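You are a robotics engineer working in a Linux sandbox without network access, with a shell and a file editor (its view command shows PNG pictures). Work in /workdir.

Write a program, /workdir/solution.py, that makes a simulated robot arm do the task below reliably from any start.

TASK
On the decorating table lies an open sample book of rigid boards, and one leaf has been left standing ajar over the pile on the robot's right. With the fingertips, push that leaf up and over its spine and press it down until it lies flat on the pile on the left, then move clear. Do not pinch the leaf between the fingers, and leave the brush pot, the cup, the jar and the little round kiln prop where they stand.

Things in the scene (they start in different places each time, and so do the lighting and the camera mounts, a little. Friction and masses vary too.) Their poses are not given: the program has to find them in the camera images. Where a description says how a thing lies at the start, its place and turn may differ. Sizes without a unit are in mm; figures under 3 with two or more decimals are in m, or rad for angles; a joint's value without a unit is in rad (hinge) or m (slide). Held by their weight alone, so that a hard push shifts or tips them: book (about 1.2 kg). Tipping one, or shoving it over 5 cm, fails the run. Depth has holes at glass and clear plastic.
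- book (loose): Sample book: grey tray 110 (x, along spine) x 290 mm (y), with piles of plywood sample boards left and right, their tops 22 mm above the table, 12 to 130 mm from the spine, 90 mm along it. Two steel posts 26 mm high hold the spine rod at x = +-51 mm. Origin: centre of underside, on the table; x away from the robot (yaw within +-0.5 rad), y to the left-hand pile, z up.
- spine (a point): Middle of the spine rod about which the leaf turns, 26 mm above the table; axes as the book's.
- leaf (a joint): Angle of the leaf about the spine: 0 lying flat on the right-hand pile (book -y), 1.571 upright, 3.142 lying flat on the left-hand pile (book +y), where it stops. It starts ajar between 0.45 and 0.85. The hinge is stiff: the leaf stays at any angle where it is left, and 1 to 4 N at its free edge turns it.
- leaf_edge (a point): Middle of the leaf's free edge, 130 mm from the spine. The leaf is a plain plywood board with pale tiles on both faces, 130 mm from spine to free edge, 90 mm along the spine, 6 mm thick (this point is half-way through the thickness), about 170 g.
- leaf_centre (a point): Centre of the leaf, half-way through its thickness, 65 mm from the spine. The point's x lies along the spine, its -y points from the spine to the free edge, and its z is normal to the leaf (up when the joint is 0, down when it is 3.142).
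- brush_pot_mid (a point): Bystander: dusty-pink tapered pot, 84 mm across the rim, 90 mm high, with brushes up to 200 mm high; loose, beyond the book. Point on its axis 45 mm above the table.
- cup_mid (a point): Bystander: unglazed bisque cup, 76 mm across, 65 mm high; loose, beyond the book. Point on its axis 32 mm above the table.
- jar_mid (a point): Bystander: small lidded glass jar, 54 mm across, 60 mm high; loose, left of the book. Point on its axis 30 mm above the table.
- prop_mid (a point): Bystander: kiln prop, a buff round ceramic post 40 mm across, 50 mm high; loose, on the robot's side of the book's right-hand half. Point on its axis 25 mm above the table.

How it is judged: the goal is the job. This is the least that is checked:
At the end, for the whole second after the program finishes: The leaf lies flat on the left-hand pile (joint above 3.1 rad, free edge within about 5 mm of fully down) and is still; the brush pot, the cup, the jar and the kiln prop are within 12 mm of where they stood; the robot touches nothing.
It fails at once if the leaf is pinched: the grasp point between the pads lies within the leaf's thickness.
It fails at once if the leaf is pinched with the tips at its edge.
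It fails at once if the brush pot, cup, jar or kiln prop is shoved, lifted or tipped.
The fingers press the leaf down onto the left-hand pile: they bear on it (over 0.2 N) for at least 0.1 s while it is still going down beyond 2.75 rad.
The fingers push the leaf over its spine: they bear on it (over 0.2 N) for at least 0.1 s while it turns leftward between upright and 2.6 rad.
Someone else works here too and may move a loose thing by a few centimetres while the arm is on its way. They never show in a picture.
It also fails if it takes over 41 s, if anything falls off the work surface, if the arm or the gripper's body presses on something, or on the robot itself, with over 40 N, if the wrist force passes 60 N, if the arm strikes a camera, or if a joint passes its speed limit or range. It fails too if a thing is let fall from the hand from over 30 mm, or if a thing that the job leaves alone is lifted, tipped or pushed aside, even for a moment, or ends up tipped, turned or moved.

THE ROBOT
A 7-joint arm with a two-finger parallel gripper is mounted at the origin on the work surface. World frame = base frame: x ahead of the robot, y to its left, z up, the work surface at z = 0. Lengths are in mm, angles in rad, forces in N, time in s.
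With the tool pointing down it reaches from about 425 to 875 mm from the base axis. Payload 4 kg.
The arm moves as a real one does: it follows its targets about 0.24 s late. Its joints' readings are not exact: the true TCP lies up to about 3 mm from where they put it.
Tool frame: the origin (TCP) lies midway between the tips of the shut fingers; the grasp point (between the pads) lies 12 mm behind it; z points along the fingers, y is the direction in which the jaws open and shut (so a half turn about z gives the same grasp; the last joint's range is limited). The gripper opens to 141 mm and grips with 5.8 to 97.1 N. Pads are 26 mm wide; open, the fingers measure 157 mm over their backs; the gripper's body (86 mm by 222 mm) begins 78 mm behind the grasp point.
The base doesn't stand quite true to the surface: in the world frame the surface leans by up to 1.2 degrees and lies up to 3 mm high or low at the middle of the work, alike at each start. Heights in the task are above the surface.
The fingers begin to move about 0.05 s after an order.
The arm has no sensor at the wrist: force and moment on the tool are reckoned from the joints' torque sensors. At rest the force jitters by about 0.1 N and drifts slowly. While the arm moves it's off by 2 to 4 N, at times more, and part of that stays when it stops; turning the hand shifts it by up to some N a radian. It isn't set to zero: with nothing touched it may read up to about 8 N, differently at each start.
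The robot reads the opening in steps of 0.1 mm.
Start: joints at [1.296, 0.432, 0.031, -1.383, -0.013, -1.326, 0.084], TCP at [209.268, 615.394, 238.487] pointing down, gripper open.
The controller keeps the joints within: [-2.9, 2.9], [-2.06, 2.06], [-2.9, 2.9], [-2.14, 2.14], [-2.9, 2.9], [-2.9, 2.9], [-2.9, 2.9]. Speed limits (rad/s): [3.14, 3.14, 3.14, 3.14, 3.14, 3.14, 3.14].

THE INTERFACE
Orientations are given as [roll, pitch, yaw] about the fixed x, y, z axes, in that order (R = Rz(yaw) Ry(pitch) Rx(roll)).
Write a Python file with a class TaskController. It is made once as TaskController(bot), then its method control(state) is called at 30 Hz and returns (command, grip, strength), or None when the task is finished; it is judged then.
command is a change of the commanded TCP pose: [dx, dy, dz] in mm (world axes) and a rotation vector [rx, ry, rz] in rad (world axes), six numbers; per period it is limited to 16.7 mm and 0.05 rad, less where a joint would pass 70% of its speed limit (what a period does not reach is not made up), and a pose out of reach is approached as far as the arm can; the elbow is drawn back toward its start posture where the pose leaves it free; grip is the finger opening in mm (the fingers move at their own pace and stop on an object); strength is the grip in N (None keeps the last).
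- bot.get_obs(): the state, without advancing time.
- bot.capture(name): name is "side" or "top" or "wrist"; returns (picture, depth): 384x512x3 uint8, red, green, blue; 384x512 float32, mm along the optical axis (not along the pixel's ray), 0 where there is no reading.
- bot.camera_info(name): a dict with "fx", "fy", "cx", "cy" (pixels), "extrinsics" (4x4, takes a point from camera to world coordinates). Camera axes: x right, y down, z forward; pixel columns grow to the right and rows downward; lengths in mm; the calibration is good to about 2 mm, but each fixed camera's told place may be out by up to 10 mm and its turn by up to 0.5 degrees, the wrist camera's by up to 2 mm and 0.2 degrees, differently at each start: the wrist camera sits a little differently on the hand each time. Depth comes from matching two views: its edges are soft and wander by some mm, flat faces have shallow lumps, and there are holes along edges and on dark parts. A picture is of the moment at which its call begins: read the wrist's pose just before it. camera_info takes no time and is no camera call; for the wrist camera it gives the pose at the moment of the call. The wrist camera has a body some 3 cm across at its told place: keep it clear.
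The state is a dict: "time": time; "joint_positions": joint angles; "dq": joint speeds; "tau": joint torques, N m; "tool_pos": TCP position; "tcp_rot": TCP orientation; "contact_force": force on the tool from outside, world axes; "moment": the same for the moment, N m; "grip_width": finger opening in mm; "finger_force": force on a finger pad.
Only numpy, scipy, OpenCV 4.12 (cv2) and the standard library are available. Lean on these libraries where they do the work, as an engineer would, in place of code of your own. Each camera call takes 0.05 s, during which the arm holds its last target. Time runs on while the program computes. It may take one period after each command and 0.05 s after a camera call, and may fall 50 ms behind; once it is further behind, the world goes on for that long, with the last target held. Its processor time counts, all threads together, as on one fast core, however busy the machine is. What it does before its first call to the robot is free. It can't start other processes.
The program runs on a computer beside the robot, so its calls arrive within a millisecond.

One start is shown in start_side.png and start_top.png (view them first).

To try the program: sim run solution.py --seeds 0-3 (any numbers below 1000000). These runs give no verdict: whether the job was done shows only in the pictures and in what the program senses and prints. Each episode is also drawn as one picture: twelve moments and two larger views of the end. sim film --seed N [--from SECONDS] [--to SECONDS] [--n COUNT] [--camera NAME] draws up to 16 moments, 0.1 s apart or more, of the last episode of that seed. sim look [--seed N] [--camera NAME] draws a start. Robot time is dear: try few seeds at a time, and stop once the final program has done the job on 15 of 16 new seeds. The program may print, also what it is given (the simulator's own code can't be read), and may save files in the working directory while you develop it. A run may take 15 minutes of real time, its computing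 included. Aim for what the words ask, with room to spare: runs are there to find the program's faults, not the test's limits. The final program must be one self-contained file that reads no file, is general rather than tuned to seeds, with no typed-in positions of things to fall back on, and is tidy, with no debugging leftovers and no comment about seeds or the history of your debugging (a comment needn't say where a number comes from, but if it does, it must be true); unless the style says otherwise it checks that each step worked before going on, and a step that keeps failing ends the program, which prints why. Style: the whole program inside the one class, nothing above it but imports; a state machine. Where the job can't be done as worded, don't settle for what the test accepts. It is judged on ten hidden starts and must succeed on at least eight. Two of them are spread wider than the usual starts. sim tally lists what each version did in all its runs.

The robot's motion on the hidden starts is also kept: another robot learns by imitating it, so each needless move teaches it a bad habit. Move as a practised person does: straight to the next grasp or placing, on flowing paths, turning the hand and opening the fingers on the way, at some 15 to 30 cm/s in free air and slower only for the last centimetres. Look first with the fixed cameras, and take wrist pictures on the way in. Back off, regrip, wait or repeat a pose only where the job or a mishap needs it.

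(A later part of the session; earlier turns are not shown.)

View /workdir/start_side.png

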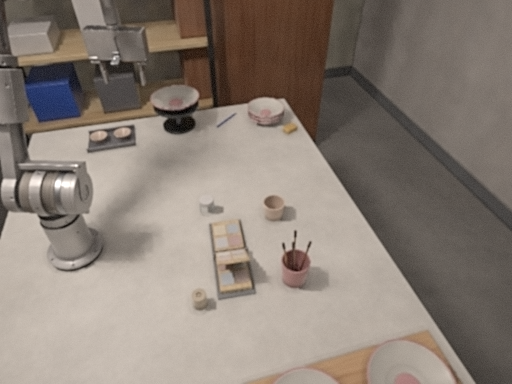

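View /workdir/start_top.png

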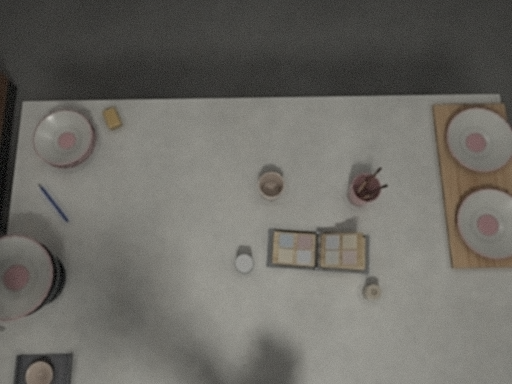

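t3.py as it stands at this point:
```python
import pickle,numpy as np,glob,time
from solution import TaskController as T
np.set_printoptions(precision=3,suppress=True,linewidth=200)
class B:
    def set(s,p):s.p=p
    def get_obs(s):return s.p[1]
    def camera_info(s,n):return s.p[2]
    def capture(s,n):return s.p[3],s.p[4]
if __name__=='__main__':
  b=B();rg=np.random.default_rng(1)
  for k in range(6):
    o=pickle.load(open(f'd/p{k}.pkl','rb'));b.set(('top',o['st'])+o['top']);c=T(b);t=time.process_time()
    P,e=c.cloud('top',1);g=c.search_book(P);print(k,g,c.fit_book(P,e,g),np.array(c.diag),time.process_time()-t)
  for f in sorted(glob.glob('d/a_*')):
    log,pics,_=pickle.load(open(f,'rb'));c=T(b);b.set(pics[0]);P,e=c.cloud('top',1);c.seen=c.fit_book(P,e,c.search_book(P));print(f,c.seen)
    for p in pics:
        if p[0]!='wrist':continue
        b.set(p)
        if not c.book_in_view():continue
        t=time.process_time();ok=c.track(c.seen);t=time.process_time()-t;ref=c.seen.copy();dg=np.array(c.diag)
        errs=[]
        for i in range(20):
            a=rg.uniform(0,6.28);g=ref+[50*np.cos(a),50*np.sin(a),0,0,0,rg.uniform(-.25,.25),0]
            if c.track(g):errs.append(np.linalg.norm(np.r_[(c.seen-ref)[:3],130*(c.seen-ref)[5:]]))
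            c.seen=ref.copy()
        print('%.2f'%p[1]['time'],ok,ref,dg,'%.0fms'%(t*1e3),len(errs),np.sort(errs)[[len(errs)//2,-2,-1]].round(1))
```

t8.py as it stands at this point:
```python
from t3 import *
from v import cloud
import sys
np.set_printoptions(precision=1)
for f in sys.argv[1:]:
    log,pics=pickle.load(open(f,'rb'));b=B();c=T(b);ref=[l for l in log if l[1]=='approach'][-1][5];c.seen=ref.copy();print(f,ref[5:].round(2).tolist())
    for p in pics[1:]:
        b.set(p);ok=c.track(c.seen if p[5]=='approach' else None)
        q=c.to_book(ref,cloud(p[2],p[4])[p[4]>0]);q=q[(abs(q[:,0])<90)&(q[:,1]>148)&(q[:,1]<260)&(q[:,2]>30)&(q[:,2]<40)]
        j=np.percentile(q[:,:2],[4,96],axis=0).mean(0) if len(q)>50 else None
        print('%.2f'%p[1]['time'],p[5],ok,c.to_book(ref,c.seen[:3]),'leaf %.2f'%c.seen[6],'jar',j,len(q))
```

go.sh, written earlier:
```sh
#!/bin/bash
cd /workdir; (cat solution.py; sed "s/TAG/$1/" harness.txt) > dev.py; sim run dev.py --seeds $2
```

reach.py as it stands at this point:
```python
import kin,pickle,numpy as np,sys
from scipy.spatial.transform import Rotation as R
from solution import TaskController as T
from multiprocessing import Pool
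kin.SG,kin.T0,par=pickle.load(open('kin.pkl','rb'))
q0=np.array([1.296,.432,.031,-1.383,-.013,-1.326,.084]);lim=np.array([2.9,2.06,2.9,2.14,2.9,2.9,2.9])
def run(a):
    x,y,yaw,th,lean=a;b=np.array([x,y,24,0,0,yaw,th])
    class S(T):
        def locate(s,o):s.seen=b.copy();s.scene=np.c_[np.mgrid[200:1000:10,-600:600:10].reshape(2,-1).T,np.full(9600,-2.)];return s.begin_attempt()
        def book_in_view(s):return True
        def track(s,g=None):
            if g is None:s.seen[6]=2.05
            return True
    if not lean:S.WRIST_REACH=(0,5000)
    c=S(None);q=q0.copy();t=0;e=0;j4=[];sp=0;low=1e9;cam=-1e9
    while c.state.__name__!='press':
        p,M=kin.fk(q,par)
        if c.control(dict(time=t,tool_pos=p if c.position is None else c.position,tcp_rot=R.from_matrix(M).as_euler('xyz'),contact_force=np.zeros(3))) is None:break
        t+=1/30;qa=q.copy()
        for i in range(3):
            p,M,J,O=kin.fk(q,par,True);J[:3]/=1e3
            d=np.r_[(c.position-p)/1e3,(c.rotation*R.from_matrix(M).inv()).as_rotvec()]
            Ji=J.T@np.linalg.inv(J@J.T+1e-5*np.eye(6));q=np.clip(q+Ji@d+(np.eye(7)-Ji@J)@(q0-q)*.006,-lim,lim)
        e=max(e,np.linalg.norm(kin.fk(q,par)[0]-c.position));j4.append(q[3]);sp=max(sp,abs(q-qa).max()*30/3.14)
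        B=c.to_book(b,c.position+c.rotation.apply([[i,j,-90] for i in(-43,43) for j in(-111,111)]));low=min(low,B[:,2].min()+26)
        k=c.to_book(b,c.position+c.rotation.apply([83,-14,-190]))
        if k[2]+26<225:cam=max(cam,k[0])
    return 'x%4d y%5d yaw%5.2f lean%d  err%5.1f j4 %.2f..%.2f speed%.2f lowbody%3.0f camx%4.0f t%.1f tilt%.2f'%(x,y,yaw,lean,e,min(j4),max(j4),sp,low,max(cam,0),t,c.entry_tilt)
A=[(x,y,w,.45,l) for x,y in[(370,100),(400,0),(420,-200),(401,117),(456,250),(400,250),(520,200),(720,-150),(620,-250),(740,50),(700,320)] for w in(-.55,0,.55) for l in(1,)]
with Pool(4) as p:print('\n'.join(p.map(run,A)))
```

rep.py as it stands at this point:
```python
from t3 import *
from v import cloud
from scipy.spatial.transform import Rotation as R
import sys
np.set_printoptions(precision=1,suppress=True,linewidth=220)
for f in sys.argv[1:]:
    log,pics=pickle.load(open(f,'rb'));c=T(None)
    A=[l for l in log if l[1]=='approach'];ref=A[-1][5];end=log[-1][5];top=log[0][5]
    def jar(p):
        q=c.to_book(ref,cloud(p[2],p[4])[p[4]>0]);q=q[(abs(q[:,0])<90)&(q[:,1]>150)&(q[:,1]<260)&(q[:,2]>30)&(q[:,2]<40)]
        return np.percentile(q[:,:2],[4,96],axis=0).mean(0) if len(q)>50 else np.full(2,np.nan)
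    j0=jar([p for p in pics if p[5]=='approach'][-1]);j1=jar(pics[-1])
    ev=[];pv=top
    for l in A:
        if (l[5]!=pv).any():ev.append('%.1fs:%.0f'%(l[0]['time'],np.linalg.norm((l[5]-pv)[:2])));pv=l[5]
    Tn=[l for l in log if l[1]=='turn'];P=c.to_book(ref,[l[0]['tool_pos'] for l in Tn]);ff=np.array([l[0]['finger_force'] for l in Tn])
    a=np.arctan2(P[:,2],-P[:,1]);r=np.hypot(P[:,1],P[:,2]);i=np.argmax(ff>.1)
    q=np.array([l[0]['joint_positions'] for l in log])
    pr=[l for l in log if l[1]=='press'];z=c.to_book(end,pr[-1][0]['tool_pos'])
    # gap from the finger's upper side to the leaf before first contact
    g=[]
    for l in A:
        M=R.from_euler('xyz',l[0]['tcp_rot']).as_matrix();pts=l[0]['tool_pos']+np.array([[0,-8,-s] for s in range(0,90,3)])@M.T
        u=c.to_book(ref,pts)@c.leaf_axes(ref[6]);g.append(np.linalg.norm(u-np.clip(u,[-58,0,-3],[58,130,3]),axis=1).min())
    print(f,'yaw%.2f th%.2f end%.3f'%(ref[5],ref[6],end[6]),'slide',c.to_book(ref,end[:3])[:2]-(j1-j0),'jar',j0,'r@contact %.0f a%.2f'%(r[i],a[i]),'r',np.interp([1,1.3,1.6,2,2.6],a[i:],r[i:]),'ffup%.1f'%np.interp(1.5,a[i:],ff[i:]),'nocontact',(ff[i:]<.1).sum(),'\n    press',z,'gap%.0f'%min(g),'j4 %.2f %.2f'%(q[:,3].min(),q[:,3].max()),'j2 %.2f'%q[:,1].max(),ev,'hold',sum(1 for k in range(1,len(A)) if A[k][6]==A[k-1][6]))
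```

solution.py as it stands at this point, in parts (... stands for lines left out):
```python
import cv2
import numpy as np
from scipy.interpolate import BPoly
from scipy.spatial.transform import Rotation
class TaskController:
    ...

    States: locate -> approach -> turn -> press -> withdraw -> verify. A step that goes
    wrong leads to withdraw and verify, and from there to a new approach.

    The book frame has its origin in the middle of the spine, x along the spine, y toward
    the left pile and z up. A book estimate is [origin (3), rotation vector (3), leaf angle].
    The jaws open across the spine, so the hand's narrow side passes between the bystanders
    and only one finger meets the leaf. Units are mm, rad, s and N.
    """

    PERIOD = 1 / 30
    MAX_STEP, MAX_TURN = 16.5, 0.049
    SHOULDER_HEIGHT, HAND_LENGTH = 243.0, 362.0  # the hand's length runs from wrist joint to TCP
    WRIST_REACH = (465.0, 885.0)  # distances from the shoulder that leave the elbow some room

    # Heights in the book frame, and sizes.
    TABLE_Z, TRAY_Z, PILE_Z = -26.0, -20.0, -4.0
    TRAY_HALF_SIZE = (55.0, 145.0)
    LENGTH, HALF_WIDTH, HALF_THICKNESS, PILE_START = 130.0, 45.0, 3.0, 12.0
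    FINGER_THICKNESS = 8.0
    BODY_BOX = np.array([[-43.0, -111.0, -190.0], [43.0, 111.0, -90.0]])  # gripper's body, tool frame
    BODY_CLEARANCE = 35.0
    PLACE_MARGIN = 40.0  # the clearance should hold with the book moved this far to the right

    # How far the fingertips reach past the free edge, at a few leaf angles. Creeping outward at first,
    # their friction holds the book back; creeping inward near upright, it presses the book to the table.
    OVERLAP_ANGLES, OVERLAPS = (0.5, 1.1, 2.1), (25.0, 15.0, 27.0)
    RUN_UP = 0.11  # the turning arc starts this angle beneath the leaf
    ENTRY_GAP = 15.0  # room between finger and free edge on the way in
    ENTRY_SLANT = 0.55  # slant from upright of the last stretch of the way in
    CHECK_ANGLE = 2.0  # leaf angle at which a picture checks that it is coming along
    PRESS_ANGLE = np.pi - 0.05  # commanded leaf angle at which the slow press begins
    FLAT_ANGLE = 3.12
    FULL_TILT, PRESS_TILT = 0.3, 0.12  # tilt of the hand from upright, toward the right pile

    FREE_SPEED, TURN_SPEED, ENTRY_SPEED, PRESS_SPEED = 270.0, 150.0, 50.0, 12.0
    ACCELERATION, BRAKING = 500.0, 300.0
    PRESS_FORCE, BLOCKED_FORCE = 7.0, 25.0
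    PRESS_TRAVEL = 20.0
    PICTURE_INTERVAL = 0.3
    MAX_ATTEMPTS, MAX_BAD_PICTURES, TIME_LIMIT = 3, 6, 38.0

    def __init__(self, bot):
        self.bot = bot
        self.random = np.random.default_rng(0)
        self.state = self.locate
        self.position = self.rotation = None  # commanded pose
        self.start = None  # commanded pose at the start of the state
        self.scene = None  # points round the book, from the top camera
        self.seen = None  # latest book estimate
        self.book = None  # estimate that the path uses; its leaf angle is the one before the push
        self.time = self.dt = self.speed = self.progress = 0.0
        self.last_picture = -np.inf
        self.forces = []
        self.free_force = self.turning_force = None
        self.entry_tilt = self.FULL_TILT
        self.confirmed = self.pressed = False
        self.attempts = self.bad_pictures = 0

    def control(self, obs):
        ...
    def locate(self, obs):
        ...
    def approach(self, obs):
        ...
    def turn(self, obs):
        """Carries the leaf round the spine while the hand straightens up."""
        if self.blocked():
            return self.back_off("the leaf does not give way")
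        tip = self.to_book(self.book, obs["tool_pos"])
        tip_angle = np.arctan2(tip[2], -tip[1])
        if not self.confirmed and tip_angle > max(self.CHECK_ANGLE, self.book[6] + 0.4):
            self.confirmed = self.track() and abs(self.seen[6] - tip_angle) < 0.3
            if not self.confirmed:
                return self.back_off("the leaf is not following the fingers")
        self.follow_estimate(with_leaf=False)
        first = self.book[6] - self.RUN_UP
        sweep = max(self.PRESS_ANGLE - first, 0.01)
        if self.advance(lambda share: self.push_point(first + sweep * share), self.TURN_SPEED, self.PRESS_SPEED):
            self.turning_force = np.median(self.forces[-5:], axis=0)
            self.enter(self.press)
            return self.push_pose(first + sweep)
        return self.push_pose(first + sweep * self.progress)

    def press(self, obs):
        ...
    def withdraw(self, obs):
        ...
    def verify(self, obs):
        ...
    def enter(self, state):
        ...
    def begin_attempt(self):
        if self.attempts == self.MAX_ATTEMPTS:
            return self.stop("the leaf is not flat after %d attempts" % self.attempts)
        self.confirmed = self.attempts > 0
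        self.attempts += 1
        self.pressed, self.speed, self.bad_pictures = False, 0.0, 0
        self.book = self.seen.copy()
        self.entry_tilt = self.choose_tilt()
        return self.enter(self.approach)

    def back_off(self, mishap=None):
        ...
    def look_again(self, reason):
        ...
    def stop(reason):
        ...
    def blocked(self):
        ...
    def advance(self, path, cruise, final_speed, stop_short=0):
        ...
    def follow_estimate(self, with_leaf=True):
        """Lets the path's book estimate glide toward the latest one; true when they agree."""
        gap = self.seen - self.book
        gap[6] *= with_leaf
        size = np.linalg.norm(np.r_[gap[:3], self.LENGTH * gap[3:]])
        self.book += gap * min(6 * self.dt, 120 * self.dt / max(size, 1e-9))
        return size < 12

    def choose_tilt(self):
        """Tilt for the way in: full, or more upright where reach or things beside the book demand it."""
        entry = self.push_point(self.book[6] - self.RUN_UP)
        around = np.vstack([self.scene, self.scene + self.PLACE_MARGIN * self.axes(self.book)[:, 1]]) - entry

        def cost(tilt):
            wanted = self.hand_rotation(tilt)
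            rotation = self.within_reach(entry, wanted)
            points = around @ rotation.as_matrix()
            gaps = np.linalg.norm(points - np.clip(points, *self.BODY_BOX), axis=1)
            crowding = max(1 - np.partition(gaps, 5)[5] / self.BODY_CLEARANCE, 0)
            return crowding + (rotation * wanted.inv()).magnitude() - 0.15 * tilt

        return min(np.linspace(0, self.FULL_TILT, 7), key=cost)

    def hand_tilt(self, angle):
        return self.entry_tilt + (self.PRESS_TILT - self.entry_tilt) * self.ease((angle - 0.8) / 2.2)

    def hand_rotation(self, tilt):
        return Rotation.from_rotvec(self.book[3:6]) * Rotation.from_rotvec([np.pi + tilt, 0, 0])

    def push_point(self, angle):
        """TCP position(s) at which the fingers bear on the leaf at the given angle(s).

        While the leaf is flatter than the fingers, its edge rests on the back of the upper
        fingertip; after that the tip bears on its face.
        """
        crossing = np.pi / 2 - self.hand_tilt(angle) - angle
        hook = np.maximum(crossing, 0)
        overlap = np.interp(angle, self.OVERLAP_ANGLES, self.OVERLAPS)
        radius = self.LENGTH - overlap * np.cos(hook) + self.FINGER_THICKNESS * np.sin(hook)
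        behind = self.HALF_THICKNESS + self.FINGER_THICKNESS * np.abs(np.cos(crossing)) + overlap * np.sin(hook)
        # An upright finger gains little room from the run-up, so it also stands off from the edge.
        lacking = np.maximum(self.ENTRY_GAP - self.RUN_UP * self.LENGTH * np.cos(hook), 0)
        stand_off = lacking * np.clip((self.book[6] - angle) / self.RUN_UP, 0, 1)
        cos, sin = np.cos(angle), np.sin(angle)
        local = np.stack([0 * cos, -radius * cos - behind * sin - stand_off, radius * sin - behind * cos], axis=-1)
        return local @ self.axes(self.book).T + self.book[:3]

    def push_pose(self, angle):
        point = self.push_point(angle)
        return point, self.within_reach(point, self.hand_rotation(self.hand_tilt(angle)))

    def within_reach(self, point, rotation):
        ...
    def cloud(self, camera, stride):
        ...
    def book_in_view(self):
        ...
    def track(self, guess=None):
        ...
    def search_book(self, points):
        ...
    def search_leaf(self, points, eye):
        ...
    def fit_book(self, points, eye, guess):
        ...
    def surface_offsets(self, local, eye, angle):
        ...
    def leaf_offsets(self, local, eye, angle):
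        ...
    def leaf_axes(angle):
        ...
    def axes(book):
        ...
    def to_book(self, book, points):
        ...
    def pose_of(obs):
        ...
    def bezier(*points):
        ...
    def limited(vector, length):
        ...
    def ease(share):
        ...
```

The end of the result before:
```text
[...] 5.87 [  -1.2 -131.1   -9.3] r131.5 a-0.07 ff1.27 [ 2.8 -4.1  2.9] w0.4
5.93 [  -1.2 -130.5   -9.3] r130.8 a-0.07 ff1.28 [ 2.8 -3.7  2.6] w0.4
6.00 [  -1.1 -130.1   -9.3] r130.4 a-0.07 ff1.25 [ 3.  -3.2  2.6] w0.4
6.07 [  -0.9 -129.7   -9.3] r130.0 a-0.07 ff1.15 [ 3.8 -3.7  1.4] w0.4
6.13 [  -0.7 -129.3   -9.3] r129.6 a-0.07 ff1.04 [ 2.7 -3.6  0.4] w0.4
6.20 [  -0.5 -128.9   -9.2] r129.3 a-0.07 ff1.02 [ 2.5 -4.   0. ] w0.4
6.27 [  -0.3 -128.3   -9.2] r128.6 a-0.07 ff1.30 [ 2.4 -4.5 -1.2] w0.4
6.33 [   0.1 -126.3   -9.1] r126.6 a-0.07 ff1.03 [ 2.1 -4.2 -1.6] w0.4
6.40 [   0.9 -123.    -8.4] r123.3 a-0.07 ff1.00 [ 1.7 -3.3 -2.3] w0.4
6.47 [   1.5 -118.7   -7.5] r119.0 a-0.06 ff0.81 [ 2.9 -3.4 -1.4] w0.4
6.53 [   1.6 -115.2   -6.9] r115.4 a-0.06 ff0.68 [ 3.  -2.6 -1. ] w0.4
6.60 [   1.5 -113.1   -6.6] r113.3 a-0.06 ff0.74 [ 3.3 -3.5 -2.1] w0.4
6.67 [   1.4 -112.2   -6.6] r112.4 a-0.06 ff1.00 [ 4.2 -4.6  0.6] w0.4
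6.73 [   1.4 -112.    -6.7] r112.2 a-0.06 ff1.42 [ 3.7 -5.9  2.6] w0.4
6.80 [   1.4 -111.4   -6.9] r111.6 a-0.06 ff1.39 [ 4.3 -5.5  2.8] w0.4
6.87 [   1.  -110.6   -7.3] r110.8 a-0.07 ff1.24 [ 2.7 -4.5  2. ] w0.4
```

```bash
cd /workdir; python3 - <<'E'
s=open('solution.py').read()
def rep(a,b):
    global s
    assert s.count(a)==1,a
    s=s.replace(a,b)
def between(a,b,new):
    global s
    i=s.index(a);j=s.index(b,i);s=s[:i]+new+s[j:]
rep("""    and only one finger meets the leaf. Units are mm, rad, s and N.
""","""    and the leaf never comes between the fingers. Units are mm, rad, s and N.

    The book slides on the table under little more force than turns the leaf. So the hand
    tilts along with the leaf and bears on its very edge, the longest lever, until past
    upright. The fingertip slips outward while the leaf rises, so that its friction holds the
    book back, and inward over the top, so that its friction presses the book to the table.
""")
between("    # How far the fingertips reach past","    RUN_UP =","""    # How far the fingertips reach past the free edge: at first touch, near upright and well beyond.
    OVERLAP_ANGLES, OVERLAPS = (1.35, 2.0), (30.0, 13.0, 24.0)
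    # Tilt of the hand toward the right pile, at three leaf angles.
    TILT_ANGLES, TILTS = (0.4, 1.7, 2.8), (0.3, -0.17, -0.17)
""")
rep("RUN_UP = 0.11","RUN_UP = 0.08")
rep("CHECK_ANGLE = 2.0","CHECK_ANGLE = 2.3")
rep("    FULL_TILT, PRESS_TILT = 0.3, 0.12  # tilt of the hand from upright, toward the right pile\n","")
rep("the clearance should hold with the book moved this far to the right","the clearance should still hold if the book is moved this far")
rep("270.0, 150.0, 50.0","270.0, 170.0, 50.0")
rep("self.entry_tilt = self.FULL_TILT","self.tilts = list(self.TILTS)")
rep("self.entry_tilt = self.choose_tilt()","""self.adapt_tilt(0, self.book[6] - self.RUN_UP, 0.0)
        self.adapt_tilt(2, np.pi, 0.35)""")
rep("Carries the leaf round the spine while the hand straightens up.","Carries the leaf round the spine.")
between("    def choose_tilt","    def hand_rotation",'''    def adapt_tilt(self, index, angle, limit):
        """Shifts one of the tilts toward its limit where reach or things beside the book demand it."""
        margin = self.PLACE_MARGIN * np.sign(np.cos(angle)) * self.axes(self.book)[:, 1]
        scene = np.vstack([self.scene, self.scene + margin])
        options, costs = np.linspace(self.TILTS[index], limit, 6), []
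        for tilt in options:
            self.tilts[index] = tilt
            point, rotation = self.push_pose(angle)
            points = (scene - point) @ rotation.as_matrix()
            gaps = np.linalg.norm(points - np.clip(points, *self.BODY_BOX), axis=1)
            crowding = max(1 - np.partition(gaps, 5)[5] / self.BODY_CLEARANCE, 0)
            lean = (rotation * self.hand_rotation(angle).inv()).magnitude()
            costs.append(crowding + lean + 0.15 * abs(tilt - options[0]))
        self.tilts[index] = options[np.argmin(costs)]

    def hand_tilt(self, angle):
        return np.interp(angle, self.TILT_ANGLES, self.tilts)

''')
rep("""    def hand_rotation(self, tilt):
        return Rotation.from_rotvec(self.book[3:6]) * Rotation.from_rotvec([np.pi + tilt, 0, 0])""","""    def hand_rotation(self, angle):
        return Rotation.from_rotvec(self.book[3:6]) * Rotation.from_rotvec([np.pi + self.hand_tilt(angle), 0, 0])""")
rep("self.hand_rotation(self.hand_tilt(angle)))","self.hand_rotation(angle))")
rep("np.interp(angle, self.OVERLAP_ANGLES, self.OVERLAPS)","np.interp(angle, (min(self.book[6], 1.0), *self.OVERLAP_ANGLES), self.OVERLAPS)")
rep("""        While the leaf is flatter than the fingers, its edge rests on the back of the upper
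        fingertip; after that the tip bears on its face.""","""        Until the leaf has come parallel to the fingers, its edge rests on the back of the
        leading fingertip; after that the tip bears on its face.""")
open('solution.py','w').write(s)
h=open('harness.txt').read().replace("'tilt %.2f' % s.entry_tilt","np.round(s.tilts,2)");open('harness.txt','w').write(h)
r=open('reach.py').read().replace("tilt%.2f'","tilt%s'").replace("c.entry_tilt","np.round(c.tilts,2)").replace("s.seen[6]=2.05","s.seen[6]=2.35");open('reach.py','w').write(r)
r=open('rep.py').read().replace("'slide',","'raw',c.to_book(ref,end[:3])[:2],'slide',").replace("np.interp(1.5,a","np.interp(1.3,a");open('rep.py','w').write(r)
E
OMP_NUM_THREADS=1 python3 reach.py; for s in 2011 106 2014 5 112 2003; do ./go.sh m $s | grep -v -e '^1 run' -e drawn -e printed; done; python3 rep.py d/m_*
```

```text
x 370 y  100 yaw-0.55 lean1  err  0.0 j4 -2.06..-1.38 speed0.27 lowbody 86 camx 146 t5.9 tilt[ 0.   -0.17 -0.17]
x 370 y  100 yaw 0.00 lean1  err  0.0 j4 -2.07..-1.38 speed0.45 lowbody 80 camx 108 t5.9 tilt[ 0.3  -0.17 -0.17]
x 370 y  100 yaw 0.55 lean1  err  0.0 j4 -2.11..-1.38 speed0.45 lowbody 92 camx 117 t6.0 tilt[ 0.3  -0.17 -0.17]
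x 400 y    0 yaw-0.55 lean1  err  0.0 j4 -2.03..-1.38 speed0.43 lowbody 73 camx 135 t6.2 tilt[ 0.3  -0.17 -0.17]
x 400 y    0 yaw 0.00 lean1  err  0.0 j4 -2.07..-1.38 speed0.41 lowbody 92 camx  87 t6.3 tilt[ 0.3  -0.17 -0.17]
x 400 y    0 yaw 0.55 lean1  err  0.0 j4 -2.09..-1.38 speed0.46 lowbody 71 camx  98 t6.3 tilt[ 0.3  -0.17  0.35]
x 420 y -200 yaw-0.55 lean1  err  0.0 j4 -1.96..-1.38 speed0.31 lowbody 92 camx  83 t6.9 tilt[ 0.3  -0.17 -0.17]
x 420 y -200 yaw 0.00 lean1  err  0.0 j4 -2.03..-1.38 speed0.36 lowbody 92 camx  83 t7.1 tilt[ 0.3  -0.17  0.14]
x 420 y -200 yaw 0.55 lean1  err  0.0 j4 -2.04..-1.26 speed0.36 lowbody 92 camx  83 t7.1 tilt[ 0.3  -0.17  0.25]
x 401 y  117 yaw-0.55 lean1  err  0.0 j4 -2.05..-1.38 speed0.21 lowbody 97 camx 132 t5.8 tilt[ 0.   -0.17 -0.17]
x 401 y  117 yaw 0.00 lean1  err  0.0 j4 -2.04..-1.38 speed0.42 lowbody 87 camx  96 t5.9 tilt[ 0.3  -0.17 -0.17]
x 401 y  117 yaw 0.55 lean1  err  0.0 j4 -2.11..-1.38 speed0.42 lowbody 92 camx 100 t5.9 tilt[ 0.3  -0.17 -0.17]
x 456 y  250 yaw-0.55 lean1  err  0.0 j4 -2.06..-1.38 speed0.27 lowbody106 camx  95 t5.4 tilt[ 0.   -0.17 -0.17]
x 456 y  250 yaw 0.00 lean1  err  0.0 j4 -1.99..-1.38 speed0.34 lowbody 92 camx  83 t5.5 tilt[ 0.3  -0.17 -0.17]
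x 456 y  250 yaw 0.55 lean1  err  0.0 j4 -1.87..-1.38 speed0.31 lowbody 92 camx  83 t5.6 tilt[ 0.3  -0.17 -0.17]
x 400 y  250 yaw-0.55 lean1  err  0.0 j4 -2.06..-1.38 speed0.26 lowbody 99 camx 111 t5.4 tilt[ 0.   -0.17 -0.17]
x 400 y  250 yaw 0.00 lean1  err  0.0 j4 -2.06..-1.38 speed0.20 lowbody106 camx  95 t5.5 tilt[ 0.   -0.17 -0.17]
x 400 y  250 yaw 0.55 lean1  err  0.0 j4 -1.96..-1.38 speed0.34 lowbody 92 camx  83 t5.5 tilt[ 0.3  -0.17 -0.17]
x 520 y  200 yaw-0.55 lean1  err  0.0 j4 -2.03..-1.38 speed0.23 lowbody106 camx  83 t5.6 tilt[ 0.06 -0.17 -0.17]
x 520 y  200 yaw 0.00 lean1  err  0.0 j4 -1.84..-1.38 speed0.28 lowbody 92 camx  83 t5.8 tilt[ 0.3  -0.17 -0.17]
x 520 y  200 yaw 0.55 lean1  err  0.0 j4 -1.83..-1.38 speed0.28 lowbody 92 camx  83 t5.9 tilt[ 0.3  -0.17 -0.17]
x 720 y -150 yaw-0.55 lean1  err  0.0 j4 -1.64..-1.01 speed0.19 lowbody 92 camx  83 t7.0 tilt[ 0.3  -0.17 -0.17]
x 720 y -150 yaw 0.00 lean1  err  0.0 j4 -1.57..-0.82 speed0.20 lowbody 92 camx  83 t7.3 tilt[ 0.3  -0.17 -0.17]
x 720 y -150 yaw 0.55 lean1  err  0.0 j4 -1.62..-0.76 speed0.21 lowbody106 camx  83 t7.4 tilt[ 0.12 -0.17 -0.17]
x 620 y -250 yaw-0.55 lean1  err  0.0 j4 -1.72..-1.31 speed0.20 lowbody 92 camx  83 t7.3 tilt[ 0.3  -0.17 -0.17]
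x 620 y -250 yaw 0.00 lean1  err  0.0 j4 -1.64..-0.92 speed0.24 lowbody 92 camx  83 t7.5 tilt[ 0.3  -0.17 -0.17]
x 620 y -250 yaw 0.55 lean1  err  0.0 j4 -1.85..-0.74 speed0.26 lowbody 92 camx  83 t7.5 tilt[ 0.3  -0.17 -0.17]
x 740 y   50 yaw-0.55 lean1  err  0.0 j4 -1.60..-0.84 speed0.23 lowbody 92 camx  83 t6.4 tilt[ 0.3  -0.17 -0.17]
x 740 y   50 yaw 0.00 lean1  err  0.0 j4 -1.51..-1.07 speed0.18 lowbody 92 camx  83 t6.7 tilt[ 0.3  -0.17 -0.17]
x 740 y   50 yaw 0.55 lean1  err  0.0 j4 -1.49..-0.75 speed0.22 lowbody 93 camx  83 t6.8 tilt[ 0.3  -0.17 -0.17]
x 700 y  320 yaw-0.55 lean1  err  0.0 j4 -1.68..-0.80 speed0.36 lowbody 92 camx  83 t5.6 tilt[ 0.3  -0.17  0.04]
x 700 y  320 yaw 0.00 lean1  err  0.0 j4 -1.44..-0.85 speed0.19 lowbody 92 camx  83 t5.8 tilt[ 0.3  -0.17 -0.17]
x 700 y  320 yaw 0.55 lean1  err  0.0 j4 -1.39..-0.78 speed0.18 lowbody 92 camx  83 t6.0 tilt[ 0.3  -0.17 -0.17]
seed 2011: ran (9.75 s)
  peaks (forces smoothed over 0.04 s; joint_speed as a share of its limit): {'wrist_N': 18.63, 'joint_speed': 0.31}
    Done: the leaf lies flat on the left pile (3.14 rad).
    saved m_494_-147 [ 0.3  -0.17 -0.17]
seed 106: ran (10.37 s)
  peaks (forces smoothed over 0.04 s; joint_speed as a share of its limit): {'wrist_N': 16.52, 'joint_speed': 0.25}
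    Done: the leaf lies flat on the left pile (3.14 rad).
    saved m_498_-292 [ 0.3  -0.17 -0.17]
seed 2014: ran (8.94 s, 0.06 s of it while the program computed)
  peaks (forces smoothed over 0.04 s; joint_speed as a share of its limit): {'wrist_N': 13.9, 'joint_speed': 0.23}
    Done: the leaf lies flat on the left pile (3.14 rad).
    saved m_627_126 [ 0.3  -0.17 -0.17]
seed 5: ran (8.09 s, 0.07 s of it while the program computed)
  peaks (forces smoothed over 0.04 s; joint_speed as a share of its limit): {'wrist_N': 5.89, 'joint_speed': 0.25}
    Backing off: the leaf is not following the fingers.
    Stopped: the book is not seen after withdrawing.
    saved m_619_213 [ 0.3  -0.17 -0.17]
seed 112: ran (9.07 s)
  peaks (forces smoothed over 0.04 s; joint_speed as a share of its limit): {'wrist_N': 18.47, 'joint_speed': 0.17}
    Done: the leaf lies flat on the left pile (3.14 rad).
    saved m_491_132 [ 0.   -0.17 -0.17]
seed 2003: ran (8.07 s)
  peaks (forces smoothed over 0.04 s; joint_speed as a share of its limit): {'wrist_N': 16.66, 'joint_speed': 0.32}
    Done: the leaf lies flat on the left pile (3.14 rad).
    saved m_419_251 [ 0.3  -0.17 -0.17]
d/m_419_251.pkl yaw0.48 th0.84 end3.136 raw [ 0.8 -4. ] slide [-0.4 -3.6] jar [-38.9 193.9] r@contact 117 a0.62 r [113.4 112.4 109.4 103.9 103.6] ffup0.8 nocontact 0 
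    press [ -3.3 105.9   6.5] gap29 j4 -1.96 -1.38 j2 0.48 ['1.4s:9', '1.7s:4', '2.0s:2', '2.3s:0', '2.6s:2'] hold 0
d/m_491_132.pkl yaw-0.49 th0.48 end3.138 raw [-0.9  1.2] slide [nan nan] jar [nan nan] r@contact 130 a0.27 r [119.9 115.8 108.9 104.7 102.7] ffup1.7 nocontact 0 
    press [ -2.3 103.7   2.8] gap29 j4 -2.05 -1.38 j2 0.64 ['1.8s:13', '2.1s:2', '2.5s:2', '2.8s:5', '3.1s:3'] hold 0
d/m_494_-147.pkl yaw-0.27 th0.71 end3.136 raw [ 0.7 20.1] slide [-6.4 12.7] jar [-37.7 190.7] r@contact 120 a0.50 r [115.8 113.9 109.1 104.5 104.1] ffup1.7 nocontact 0 
    press [  2.1 103.3   5.5] gap25 j4 -1.90 -1.38 j2 0.52 ['3.2s:11', '3.6s:2', '3.9s:2', '4.2s:0'] hold 0
d/m_498_-292.pkl yaw-0.04 th0.83 end3.139 raw [2.1 8. ] slide [-3.4 -8.5] jar [-39.3 173.2] r@contact 117 a0.63 r [115.6 115.1 109.9 105.2 105.1] ffup1.5 nocontact 0 
    press [ -0.  104.8   3. ] gap26 j4 -1.95 -1.29 j2 0.66 ['3.5s:5', '3.9s:1', '4.2s:1', '4.5s:1', '4.8s:2'] hold 0
Traceback (most recent call last):
  File "/workdir/rep.py", line 19, in <module>
    pr=[l for l in log if l[1]=='press'];z=c.to_book(end,pr[-1][0]['tool_pos'])
                                                         ~~^^^^
IndexError: list index out of range
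```

```bash
cd /workdir; cat > t10.py <<'E'
from t3 import *
import sys
from scipy.spatial.transform import Rotation as R
np.set_printoptions(precision=1,suppress=True,linewidth=220)
for f in sys.argv[1:]:
    log,pics=pickle.load(open(f,'rb'));c=T(None);print(f)
    i0=[i for i,l in enumerate(log) if l[1]=='turn'][0];ref=log[i0][5];ax=c.axes(ref)
    for l in log[i0+8:i0+60]:
        if l[1]!='turn':break
        o=l[0];p=c.to_book(ref,o['tool_pos'])[1:];M=ax.T@R.from_euler('xyz',o['tcp_rot']).as_matrix();ph=np.arctan2(M[1,2],-M[2,2])
        d=np.array([np.sin(ph),-np.cos(ph)]);m=np.array([np.cos(ph),np.sin(ph)]);C=p+8*m
        b=C@d;s=b+np.sqrt(max(b*b-C@C+130**2,0));E=C-s*d;th=np.arctan2(E[1],-E[0])+.023
        if th+ph>1.571:th=np.arctan2(C[1],-C[0])+.027;s=130-np.linalg.norm(C)
        if th>2.2:break
        print('%.2f th%.2f tilt%.2f s%.1f'%(o['time'],th,ph,s),'ff%.2f'%o['finger_force'],(o['contact_force']-log[0][0]['contact_force'])@ax)
E
python3 t10.py d/m_494* d/m_498* d/m_627*; python3 t8.py d/m_494* d/m_498* d/m_627*; python3 - <<'E'
import sys;sys.path.insert(0,'/workdir')
from t3 import *
import cv2
from sol_diag import TaskController as T
log,pics=pickle.load(open('d/m_619_213.pkl','rb'));b=B();c=T(b);ref=[l for l in log if l[1]=='approach'][-1][5]
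for p in pics[-8:]:
    c.seen=ref.copy();b.set(p);print(p[5],c.track(),c.diag,c.seen)
cv2.imwrite('pics/a.png',np.hstack([pics[-6][3],pics[-1][3]])[...,::-1])
E
```

View /workdir/pics/a.png

```text
d/m_494_-147.pkl
4.88 th0.58 tilt0.20 s17.9 ff0.00 [-0.4 -1.9 -2.6]
4.92 th0.59 tilt0.19 s17.4 ff0.00 [-0.2 -3.7 -1.3]
4.95 th0.61 tilt0.18 s18.3 ff0.00 [-0.7 -4.8  0.3]
4.98 th0.66 tilt0.17 s21.2 ff0.00 [-1.7 -4.6 -1.4]
5.02 th0.71 tilt0.16 s23.2 ff0.93 [-0.6 -4.9 -2.5]
5.05 th0.74 tilt0.15 s23.6 ff0.92 [ 0.1 -4.6 -2.5]
5.08 th0.78 tilt0.14 s23.7 ff0.90 [ 0.6 -4.2 -2.2]
5.12 th0.82 tilt0.12 s23.6 ff0.91 [ 0.1 -4.6 -3.3]
5.15 th0.86 tilt0.11 s23.4 ff0.90 [-0.8 -4.2 -2.2]
5.18 th0.90 tilt0.10 s23.2 ff0.89 [-0.5 -4.  -1.5]
5.22 th0.94 tilt0.09 s22.9 ff0.89 [-0.7 -5.3 -1.8]
5.25 th0.99 tilt0.07 s22.8 ff0.89 [-0.5 -5.6 -1.8]
5.28 th1.03 tilt0.06 s22.6 ff0.86 [-0.3 -4.7 -2.6]
5.32 th1.07 tilt0.05 s21.9 ff0.85 [-0.6 -4.3 -2.5]
5.35 th1.11 tilt0.03 s21.1 ff0.84 [-0.9 -5.2 -0.8]
5.38 th1.16 tilt0.02 s20.3 ff0.84 [-0.5 -6.1 -1.4]
5.42 th1.20 tilt0.00 s19.7 ff0.83 [ 0.2 -5.4 -0.4]
5.45 th1.24 tilt-0.01 s19.3 ff0.81 [-1.  -4.4 -1.4]
5.48 th1.28 tilt-0.03 s19.2 ff1.02 [-0.9 -6.4 -0.5]
5.52 th1.32 tilt-0.04 s19.1 ff1.26 [-0.7 -5.8  1. ]
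5.55 th1.36 tilt-0.06 s19.1 ff1.52 [-1.6 -6.6  2. ]
5.58 th1.40 tilt-0.08 s19.2 ff1.74 [-1.1 -6.8  5.7]
5.62 th1.44 tilt-0.10 s19.4 ff1.71 [-1.1 -6.9  4.3]
5.65 th1.49 tilt-0.11 s19.9 ff1.66 [-0.6 -6.5  3.9]
5.68 th1.54 tilt-0.12 s20.7 ff1.60 [-1.  -5.9  4.2]
5.72 th1.59 tilt-0.13 s21.3 ff1.42 [ 0.2 -4.9  3.2]
5.75 th1.63 tilt-0.14 s21.4 ff1.34 [-0.6 -4.6  2.6]
5.78 th1.68 tilt-0.15 s21.5 ff1.26 [-0.4 -4.3  4.2]
5.82 th1.72 tilt-0.15 s21.6 ff1.16 [-1.3 -4.4  2.2]
5.85 th1.77 tilt-0.16 s21.7 ff1.09 [-1.  -4.6  3.8]
5.88 th1.83 tilt-0.16 s21.9 ff1.01 [-1.6 -3.7  1.8]
5.92 th1.88 tilt-0.16 s22.2 ff0.94 [-0.2 -4.7  4.1]
5.95 th1.93 tilt-0.16 s22.4 ff0.88 [-0.5 -3.8  3.7]
5.98 th1.98 tilt-0.16 s22.6 ff0.83 [-0.7 -3.7  3.7]
6.02 th2.03 tilt-0.17 s22.8 ff1.07 [-0.8 -4.5  3.9]
6.05 th2.07 tilt-0.17 s23.0 ff1.04 [-0.8 -3.9  3.3]
6.08 th2.12 tilt-0.17 s23.3 ff1.03 [ 0.1 -3.8  3.8]
6.12 th2.17 tilt-0.17 s23.7 ff1.02 [ 0.1 -3.3  4.5]
d/m_498_-292.pkl
5.40 th0.70 tilt0.16 s20.4 ff0.00 [ 2.4 -2.3  0. ]
5.43 th0.72 tilt0.15 s20.6 ff0.00 [ 1.6 -4.9 -0.6]
5.47 th0.74 tilt0.14 s21.2 ff0.00 [-0.2 -4.  -1.4]
5.50 th0.79 tilt0.13 s23.0 ff0.00 [ 0.5 -5.   1.1]
5.53 th0.84 tilt0.12 s24.6 ff0.95 [ 1.7 -4.3 -1. ]
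5.57 th0.88 tilt0.11 s25.2 ff0.85 [ 1.5 -4.2 -1.5]
5.60 th0.92 tilt0.10 s25.2 ff0.85 [ 1.8 -4.5 -2.5]
5.63 th0.96 tilt0.09 s24.8 ff0.85 [ 1.2 -3.8 -1.7]
5.67 th1.00 tilt0.08 s24.2 ff0.84 [ 1.1 -4.4 -0.9]
5.70 th1.03 tilt0.06 s23.4 ff0.84 [ 2.2 -3.4 -1.1]
5.73 th1.07 tilt0.05 s22.5 ff0.83 [ 0.7 -3.2 -1.5]
5.77 th1.11 tilt0.04 s21.6 ff0.83 [ 1.5 -4.3 -0.5]
5.80 th1.15 tilt0.02 s20.5 ff0.82 [ 2.7 -3.3 -0.1]
5.83 th1.19 tilt0.01 s19.6 ff0.82 [ 2.4 -5.1 -0.5]
5.87 th1.23 tilt-0.01 s18.8 ff0.81 [ 1.7 -5.2  0.1]
5.90 th1.28 tilt-0.02 s18.4 ff0.81 [ 0.7 -4.4 -0.5]
5.93 th1.32 tilt-0.04 s18.2 ff0.95 [ 1.2 -4.1  0.5]
5.97 th1.36 tilt-0.05 s18.1 ff1.15 [ 1.2 -4.4  2. ]
6.00 th1.40 tilt-0.07 s18.0 ff1.36 [ 1.5 -5.1  2.7]
6.03 th1.44 tilt-0.09 s18.0 ff1.56 [ 0.9 -5.   3.3]
6.07 th1.49 tilt-0.10 s18.2 ff1.47 [ 1.6 -5.1  4.1]
6.10 th1.53 tilt-0.12 s18.7 ff1.36 [ 1.2 -4.3  3.3]
6.13 th1.58 tilt-0.13 s19.4 ff1.26 [ 2.6 -4.5  4. ]
6.17 th1.63 tilt-0.14 s20.0 ff1.16 [ 1.4 -3.9  2.8]
6.20 th1.68 tilt-0.14 s20.6 ff1.07 [ 1.3 -3.6  3.4]
6.23 th1.74 tilt-0.15 s21.0 ff0.99 [ 1.6 -3.9  4.1]
6.27 th1.80 tilt-0.15 s21.4 ff0.91 [ 2.  -3.5  2.5]
6.30 th1.86 tilt-0.16 s21.5 ff0.79 [2.4 0.1 2.7]
6.33 th1.91 tilt-0.16 s21.7 ff0.93 [ 1.9 -2.7  2.1]
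6.37 th1.95 tilt-0.16 s21.9 ff0.96 [ 3. -3.  3.]
6.40 th1.99 tilt-0.17 s22.1 ff0.96 [ 1.5 -3.6  3.7]
6.43 th2.04 tilt-0.17 s22.3 ff0.94 [ 1.1 -3.5  3.6]
6.47 th2.08 tilt-0.17 s22.5 ff0.92 [ 1.6 -3.5  3.8]
6.50 th2.13 tilt-0.17 s22.6 ff0.90 [ 2.6 -4.2  2.5]
6.53 th2.18 tilt-0.17 s22.7 ff0.88 [ 1.6 -3.2  2.6]
d/m_627_126.pkl
4.14 th0.63 tilt0.18 s17.5 ff0.00 [ 2.5 -0.2  0.8]
4.17 th0.66 tilt0.17 s21.1 ff0.00 [ 2.   1.4 -0.7]
4.21 th0.70 tilt0.17 s23.7 ff0.00 [2.1 1.7 0.1]
4.24 th0.74 tilt0.16 s26.0 ff0.85 [3.3 0.3 0.4]
4.28 th0.77 tilt0.14 s26.4 ff0.83 [ 2.1  0.9 -1.9]
4.31 th0.80 tilt0.13 s26.9 ff0.98 [ 3.6 -2.1 -0.2]
4.34 th0.83 tilt0.12 s27.4 ff0.92 [ 3.2 -1.8 -1.5]
4.38 th0.87 tilt0.11 s27.9 ff0.83 [ 4.2 -1.5 -2.1]
4.41 th0.92 tilt0.10 s28.2 ff0.82 [ 2.9 -0.7 -1.3]
4.44 th0.96 tilt0.08 s28.4 ff0.89 [ 2.3 -1.3 -1.7]
4.47 th1.01 tilt0.07 s28.4 ff0.80 [ 2.1 -0.8 -2.1]
4.51 th1.05 tilt0.06 s27.9 ff0.79 [ 1.9  0.1 -0.9]
4.54 th1.09 tilt0.05 s27.1 ff0.79 [ 1.8 -0.6 -0.2]
4.58 th1.13 tilt0.03 s26.3 ff0.79 [ 1.6 -1.  -0.8]
4.61 th1.17 tilt0.02 s25.4 ff0.78 [ 1.8 -1.7 -1.5]
4.64 th1.21 tilt0.00 s24.6 ff0.78 [ 2.  -1.6  0.2]
4.67 th1.25 tilt-0.01 s24.1 ff0.78 [ 2.9 -1.3 -1. ]
4.71 th1.30 tilt-0.03 s23.6 ff0.78 [ 1.6 -0.8 -1.5]
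4.74 th1.34 tilt-0.04 s22.7 ff0.77 [ 1.9 -1.  -1.1]
4.78 th1.39 tilt-0.06 s21.6 ff0.77 [ 2.3 -0.7  0.9]
4.81 th1.43 tilt-0.07 s21.2 ff0.77 [ 2.2 -1.6 -0.4]
4.84 th1.47 tilt-0.09 s21.2 ff1.02 [ 2.2 -1.7  1.3]
4.88 th1.52 tilt-0.10 s21.3 ff1.16 [ 1.7 -0.8  3.4]
4.91 th1.56 tilt-0.12 s21.3 ff1.17 [ 1.9 -0.7  4.6]
4.94 th1.61 tilt-0.13 s21.6 ff1.08 [ 2.5 -0.6  4.6]
4.97 th1.65 tilt-0.14 s21.9 ff1.01 [1.2 0.1 3. ]
5.01 th1.70 tilt-0.14 s22.1 ff0.96 [ 1.3 -1.2  2.8]
5.04 th1.74 tilt-0.15 s22.5 ff0.90 [ 1.4 -0.   3. ]
5.08 th1.79 tilt-0.16 s22.8 ff0.88 [1.7 0.4 3.6]
5.11 th1.84 tilt-0.16 s23.2 ff1.03 [1.7 0.5 2.6]
5.14 th1.89 tilt-0.16 s23.5 ff1.01 [ 1.8 -0.2  3.8]
5.17 th1.94 tilt-0.17 s23.7 ff0.99 [1.4 0.8 2.7]
5.21 th1.99 tilt-0.17 s24.0 ff0.97 [ 2.3 -0.1  4.5]
5.24 th2.03 tilt-0.17 s24.3 ff0.95 [2.  0.8 3.6]
5.28 th2.08 tilt-0.17 s24.4 ff0.98 [ 2.  -0.7  5. ]
5.31 th2.13 tilt-0.17 s24.4 ff0.93 [ 1.6 -0.3  2.7]
5.34 th2.19 tilt-0.17 s24.3 ff0.89 [2.3 0.  2.8]
d/m_494_-147.pkl [-0.27, 0.71]
3.25 approach True [-2.9 -2.3  0.1] leaf 0.71 jar [-38.6 195.7] 1239
3.57 approach True [-3.1 -1.1 -0.1] leaf 0.71 jar [-38.3 196.9] 1136
3.88 approach True [ 0.7 -0.6 -0.2] leaf 0.71 jar [-38.1 196.5] 932
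4.20 approach True [-2.4  0.2  0.1] leaf 0.71 jar [-37.7 190.7] 717
6.28 turn True [ 1.2 20.2  0.7] leaf 2.31 jar [-19.4 195.3] 541
8.40 verify True [-0.9 21.2  1. ] leaf 3.14 jar [-30.6 198. ] 1260
d/m_498_-292.pkl [-0.04, 0.83]
3.55 approach True [-1.4  0.  -0.6] leaf 0.83 jar [-41.2 188.4] 1029
3.87 approach True [ 0.3  0.3 -0.6] leaf 0.83 jar [-40.6 188.3] 1072
4.18 approach True [ 0.7 -0.3 -0.4] leaf 0.84 jar [-40.2 188.1] 1015
4.50 approach True [ 1.4  0.  -0.1] leaf 0.83 jar [-38.7 187.1] 974
4.82 approach True [-0.5  0.3  0. ] leaf 0.83 jar [-39.3 173.2] 460
6.70 turn True [ 0.7  7.8 -0.9] leaf 2.35 jar [-25.1 187.2] 893
9.02 verify True [ 0.   8.4 -0.6] leaf 3.14 jar [-33.7 189.7] 1242
d/m_627_126.pkl [0.02, 0.76]
2.44 approach True [ 3.5 -2.2  0.2] leaf 0.77 jar [-46.  177.2] 1264
2.76 approach True [ 3.6 -1.2 -0. ] leaf 0.76 jar [-44.7 177.8] 1167
3.08 approach True [ 1.9 -0.7 -0.1] leaf 0.76 jar [-44.1 176.4] 1037
3.39 approach True [ 2.  -0.1 -0. ] leaf 0.76 jar [-44.3 177. ] 1001
5.47 turn True [2.  0.6 0. ] leaf 2.42 jar [-27.6 176.1] 518
7.59 verify True [-0.1  1.8  0.4] leaf 3.14 jar [-33.8 179.7] 907
approach True (np.int64(488), np.float64(0.9611111111111111), np.int64(278)) [620.534 212.736  22.646   0.004  -0.013  -0.219   0.47 ]
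approach True (np.int64(529), np.float64(0.9788888888888889), np.int64(243)) [618.109 213.787  22.872   0.006  -0.014  -0.226   0.471]
turn False (np.int64(353), np.float64(0.7311111111111112), np.int64(0)) [619.64  213.668  22.938   0.006  -0.013  -0.229   0.469]
verify True (np.int64(335), np.float64(0.7577777777777778), np.int64(0)) [632.931 258.807  23.456   0.004  -0.019  -0.253   0.469]
verify True (np.int64(348), np.float64(0.7877777777777778), np.int64(0)) [633.295 264.452  23.488   0.005  -0.019  -0.256   0.469]
verify True (np.int64(338), np.float64(0.7655555555555555), np.int64(0)) [633.39  255.403  23.477   0.004  -0.019  -0.24    0.469]
verify True (np.int64(377), np.float64(0.7688888888888888), np.int64(0)) [631.985 262.35   23.407   0.004  -0.019  -0.272   0.469]
verify False (np.int64(330), np.float64(0.7411111111111112), np.int64(0)) [619.64  213.668  22.938   0.006  -0.013  -0.229   0.469]
```

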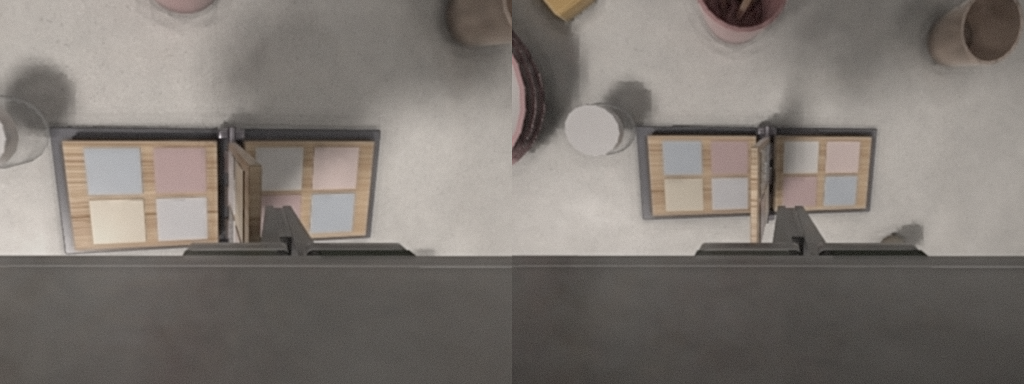

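```bash
cd /workdir; cat > model.py <<'E'
import pickle,glob,numpy as np
from scipy.spatial.transform import Rotation as R
from scipy import signal
from solution import TaskController as T
DT=1/30
def load(f):
    log,pics=pickle.load(open(f,'rb'))[:2];c=T(None)
    i0=[i for i,l in enumerate(log) if l[1]=='turn'][0];ref=log[i0][5];ax=c.axes(ref)
    i1=[i for i in range(i0,len(log)) if log[i][1]!='turn'][0]
    L=log[i0-45:i1];t=np.array([l[0]['time'] for l in L]);tc=np.r_[t[1:],t[-1]+DT]-DT
    tl=lambda M:np.arctan2(*(ax.T@M)[1:,2]*[1,-1])
    A=np.array([[*c.to_book(ref,l[0]['tool_pos'])[1:],tl(R.from_euler('xyz',l[0]['tcp_rot']).as_matrix())] for l in L])
    C=np.array([[*c.to_book(ref,l[2])[1:],tl(R.from_quat(l[3]).as_matrix())] for l in L])
    g=np.arange(t[0],t[-1],DT);rs=lambda X,t:np.stack([np.interp(g,t,X[:,k]) for k in range(3)],1)
    k=np.searchsorted(g,log[i0][0]['time'])
    mid=[l[5] for l in log[i0:] if (l[5]!=ref).any()]
    return dict(f=f,A=rs(A,t),C=rs(C,tc),k=k,th=ref[6],slide=c.to_book(ref,mid[0][:3])[1] if mid else 70)
def arm(C,p):
    d,w,z=p;W=C.copy();W[:,0]-=362*np.sin(C[:,2]);W[:,1]+=362*np.cos(C[:,2])
    t=np.arange(len(C))*DT;W=np.stack([np.interp(t-d,t,W[:,k]) for k in range(3)],1)
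    b,a=signal.bilinear([w*w],[1,2*z*w,w*w],30);Y=signal.lfilter(b,a,W-W[0],axis=0)+W[0]
    Y[:,0]+=362*np.sin(Y[:,2]);Y[:,1]-=362*np.cos(Y[:,2]);return Y
def contact(A,th0,mub,muf,tau,dy=0,dz=0):
    """A: (n,T,3) finger poses; returns max and final slide, final angle, least overlap"""
    n=len(A);y=np.zeros(n);v=np.zeros(n);th=th0+y;w=np.zeros(n);ft=np.zeros(n);ymax=y.copy();smin=y+99;sub=50;dt=DT/sub;I=.00096
    for i in range(A.shape[1]-1):
        dA=(A[:,i+1]-A[:,i])/DT
        for j in range(sub):
            P=A[:,i]+dA*j*dt;sp,cp=np.sin(P[:,2]),np.cos(P[:,2]);s_,c_=np.sin(th),np.cos(th)
            py,pz=P[:,0]+dy-y,P[:,1]+dz;Cy,Cz=py+8*cp,pz+8*sp
            Ey,Ez=-130*c_-3*s_,130*s_-3*c_
            pen1=(Cy-Ey)*cp+(Cz-Ez)*sp;s=(Cy-Ey)*sp-(Cz-Ez)*cp
            pen2=Cy*s_+Cz*c_+3;hook=th+P[:,2]<np.pi/2
            pen=np.where(hook,pen1,pen2);pen=np.where(s>0,pen,-1)
            ny,nz=np.where(hook,cp,s_),np.where(hook,sp,c_);qy,qz=np.where(hook,Ey,Cy),np.where(hook,Ez,Cz)
            ry=dA[:,0]-dA[:,2]*(qz-pz)-v-w*qz;rz=dA[:,1]+dA[:,2]*(qy-py)+w*qy
            N=np.maximum(5*pen+.01*(ry*ny+rz*nz),0)*(pen>0)
            ft=np.clip(ft+5*(ry*nz-rz*ny)*dt,-muf*N,muf*N)
            Fy,Fz=N*ny+ft*nz,N*nz-ft*ny
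            w=w+((Fy*qz-Fz*qy)/1e3-.108*c_)/I*dt;w=np.sign(w)*np.maximum(abs(w)-tau/I*dt,0);th=th+w*dt
            v=v+Fy/1.2*1e3*dt;v=np.sign(v)*np.maximum(abs(v)-mub*(11.8-Fz)/1.2*1e3*dt,0);y=y+v*dt
            ymax=np.maximum(ymax,y)
        smin=np.where(N>0,np.minimum(smin,s),smin)
    return ymax,y,th,smin
def pad(As):
    m=max(map(len,As));return np.array([np.vstack([a,np.repeat(a[-1:],m-len(a),0)]) for a in As])
def cut(A):
    a=np.arctan2(A[:,1],-A[:,0]);i=np.flatnonzero(a>2.3);return A[:i[0]] if len(i) else A
if __name__=='__main__':
    from scipy.optimize import least_squares
    D=[load(f) for f in sorted(glob.glob('d/[b-fm]_*')+glob.glob('d/h[12]_*'))]
    r=least_squares(lambda p:np.concatenate([(arm(d['C'],p)-d['A'])[25:,:2].ravel() for d in D]),[.05,10,1]);print(r.x,r.fun.std())
    pickle.dump((D,r.x),open('model.pkl','wb'))
    A=pad([cut(d['A'][d['k']:]) for d in D]);th=np.array([d['th'] for d in D]);obs=np.array([d['slide'] for d in D])
    out=[contact(A,th,mb,mf,.222)[1] for mb,mf in[(.16,1),(.17,1),(.18,1),(.18,1.3),(.2,1)]]
    for d,o in zip(D,np.array(out).T):print('%-20s obs %5.1f'%(d['f'],d['slide']),o.round(0))
E
OMP_NUM_THREADS=1 python3 model.py
```

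```text
[0.1        8.72941599 0.79021665] 2.8134172196327927
d/b_467_34.pkl       obs  10.5 [95. 92. 75. 75. 28.]
d/b_581_-76.pkl      obs   6.7 [29. 16. 10. 10.  4.]
d/c_462_23.pkl       obs  -0.6 [10.  5.  2.  2.  2.]
d/c_581_-80.pkl      obs   0.3 [5. 1. 0. 0. 0.]
d/c_591_11.pkl       obs   5.1 [11.  4.  3.  3.  1.]
d/c_602_-51.pkl      obs   1.3 [11.  6.  1.  2.  0.]
d/c_622_224.pkl      obs   9.4 [24. 14.  8.  7.  1.]
d/c_657_204.pkl      obs  12.0 [26. 15.  9. 10.  1.]
d/d_401_116.pkl      obs  -0.9 [6. 2. 0. 1. 0.]
d/d_561_88.pkl       obs  -2.0 [17.  8.  3.  5.  0.]
d/d_593_-156.pkl     obs  -3.3 [3. 0. 0. 1. 0.]
d/d_597_156.pkl      obs  -3.3 [15.  7.  2.  3.  0.]
d/d_606_-51.pkl      obs   1.3 [6. 2. 0. 1. 0.]
d/d_620_221.pkl      obs   8.4 [17. 10.  3.  5.  0.]
d/d_654_195.pkl      obs   4.0 [14.  8.  4.  6.  0.]
d/d_676_14.pkl       obs   0.3 [4. 1. 0. 0. 0.]
d/e_428_176.pkl      obs  -1.4 [8. 4. 2. 3. 1.]
d/e_489_132.pkl      obs   0.3 [8. 2. 1. 2. 1.]
d/e_499_-291.pkl     obs  10.7 [8. 4. 1. 3. 0.]
d/e_505_-248.pkl     obs  -1.3 [6. 2. 0. 1. 0.]
d/e_579_214.pkl      obs   7.9 [13.  8.  4.  7.  1.]
d/e_654_-75.pkl      obs  -2.9 [8. 4. 1. 3. 0.]
d/f_500_-293.pkl     obs   8.7 [13.  8.  4.  6.  0.]
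d/f_576_213.pkl      obs   4.4 [12.  8.  5.  7.  1.]
d/f_621_216.pkl      obs   3.6 [10.  6.  5.  6.  2.]
d/f_651_-65.pkl      obs   7.1 [13.  9.  7.  9.  3.]
d/h1_625_129.pkl     obs   6.3 [12. 11.  8. 13.  2.]
d/h2_501_-270.pkl    obs  30.0 [102.  93.  31.  35.  13.]
d/h2_502_-113.pkl    obs  47.9 [78. 77. 67. 70. 13.]
d/h2_620_215.pkl     obs   2.7 [10.  4.  2.  2.  1.]
d/h2_625_126.pkl     obs   2.2 [89. 27.  8.  9.  1.]
d/m_419_251.pkl      obs  -3.5 [1. 1. 0. 0. 0.]
d/m_491_132.pkl      obs  -0.1 [ 25. 142.  15.   3.   3.]
d/m_494_-147.pkl     obs  20.2 [1. 1. 0. 0. 0.]
d/m_498_-292.pkl     obs   7.9 [6. 3. 2. 2. 2.]
d/m_619_213.pkl      obs  70.0 [4. 3. 3. 3. 3.]
d/m_627_126.pkl      obs   0.5 [5. 4. 3. 3. 3.]
```

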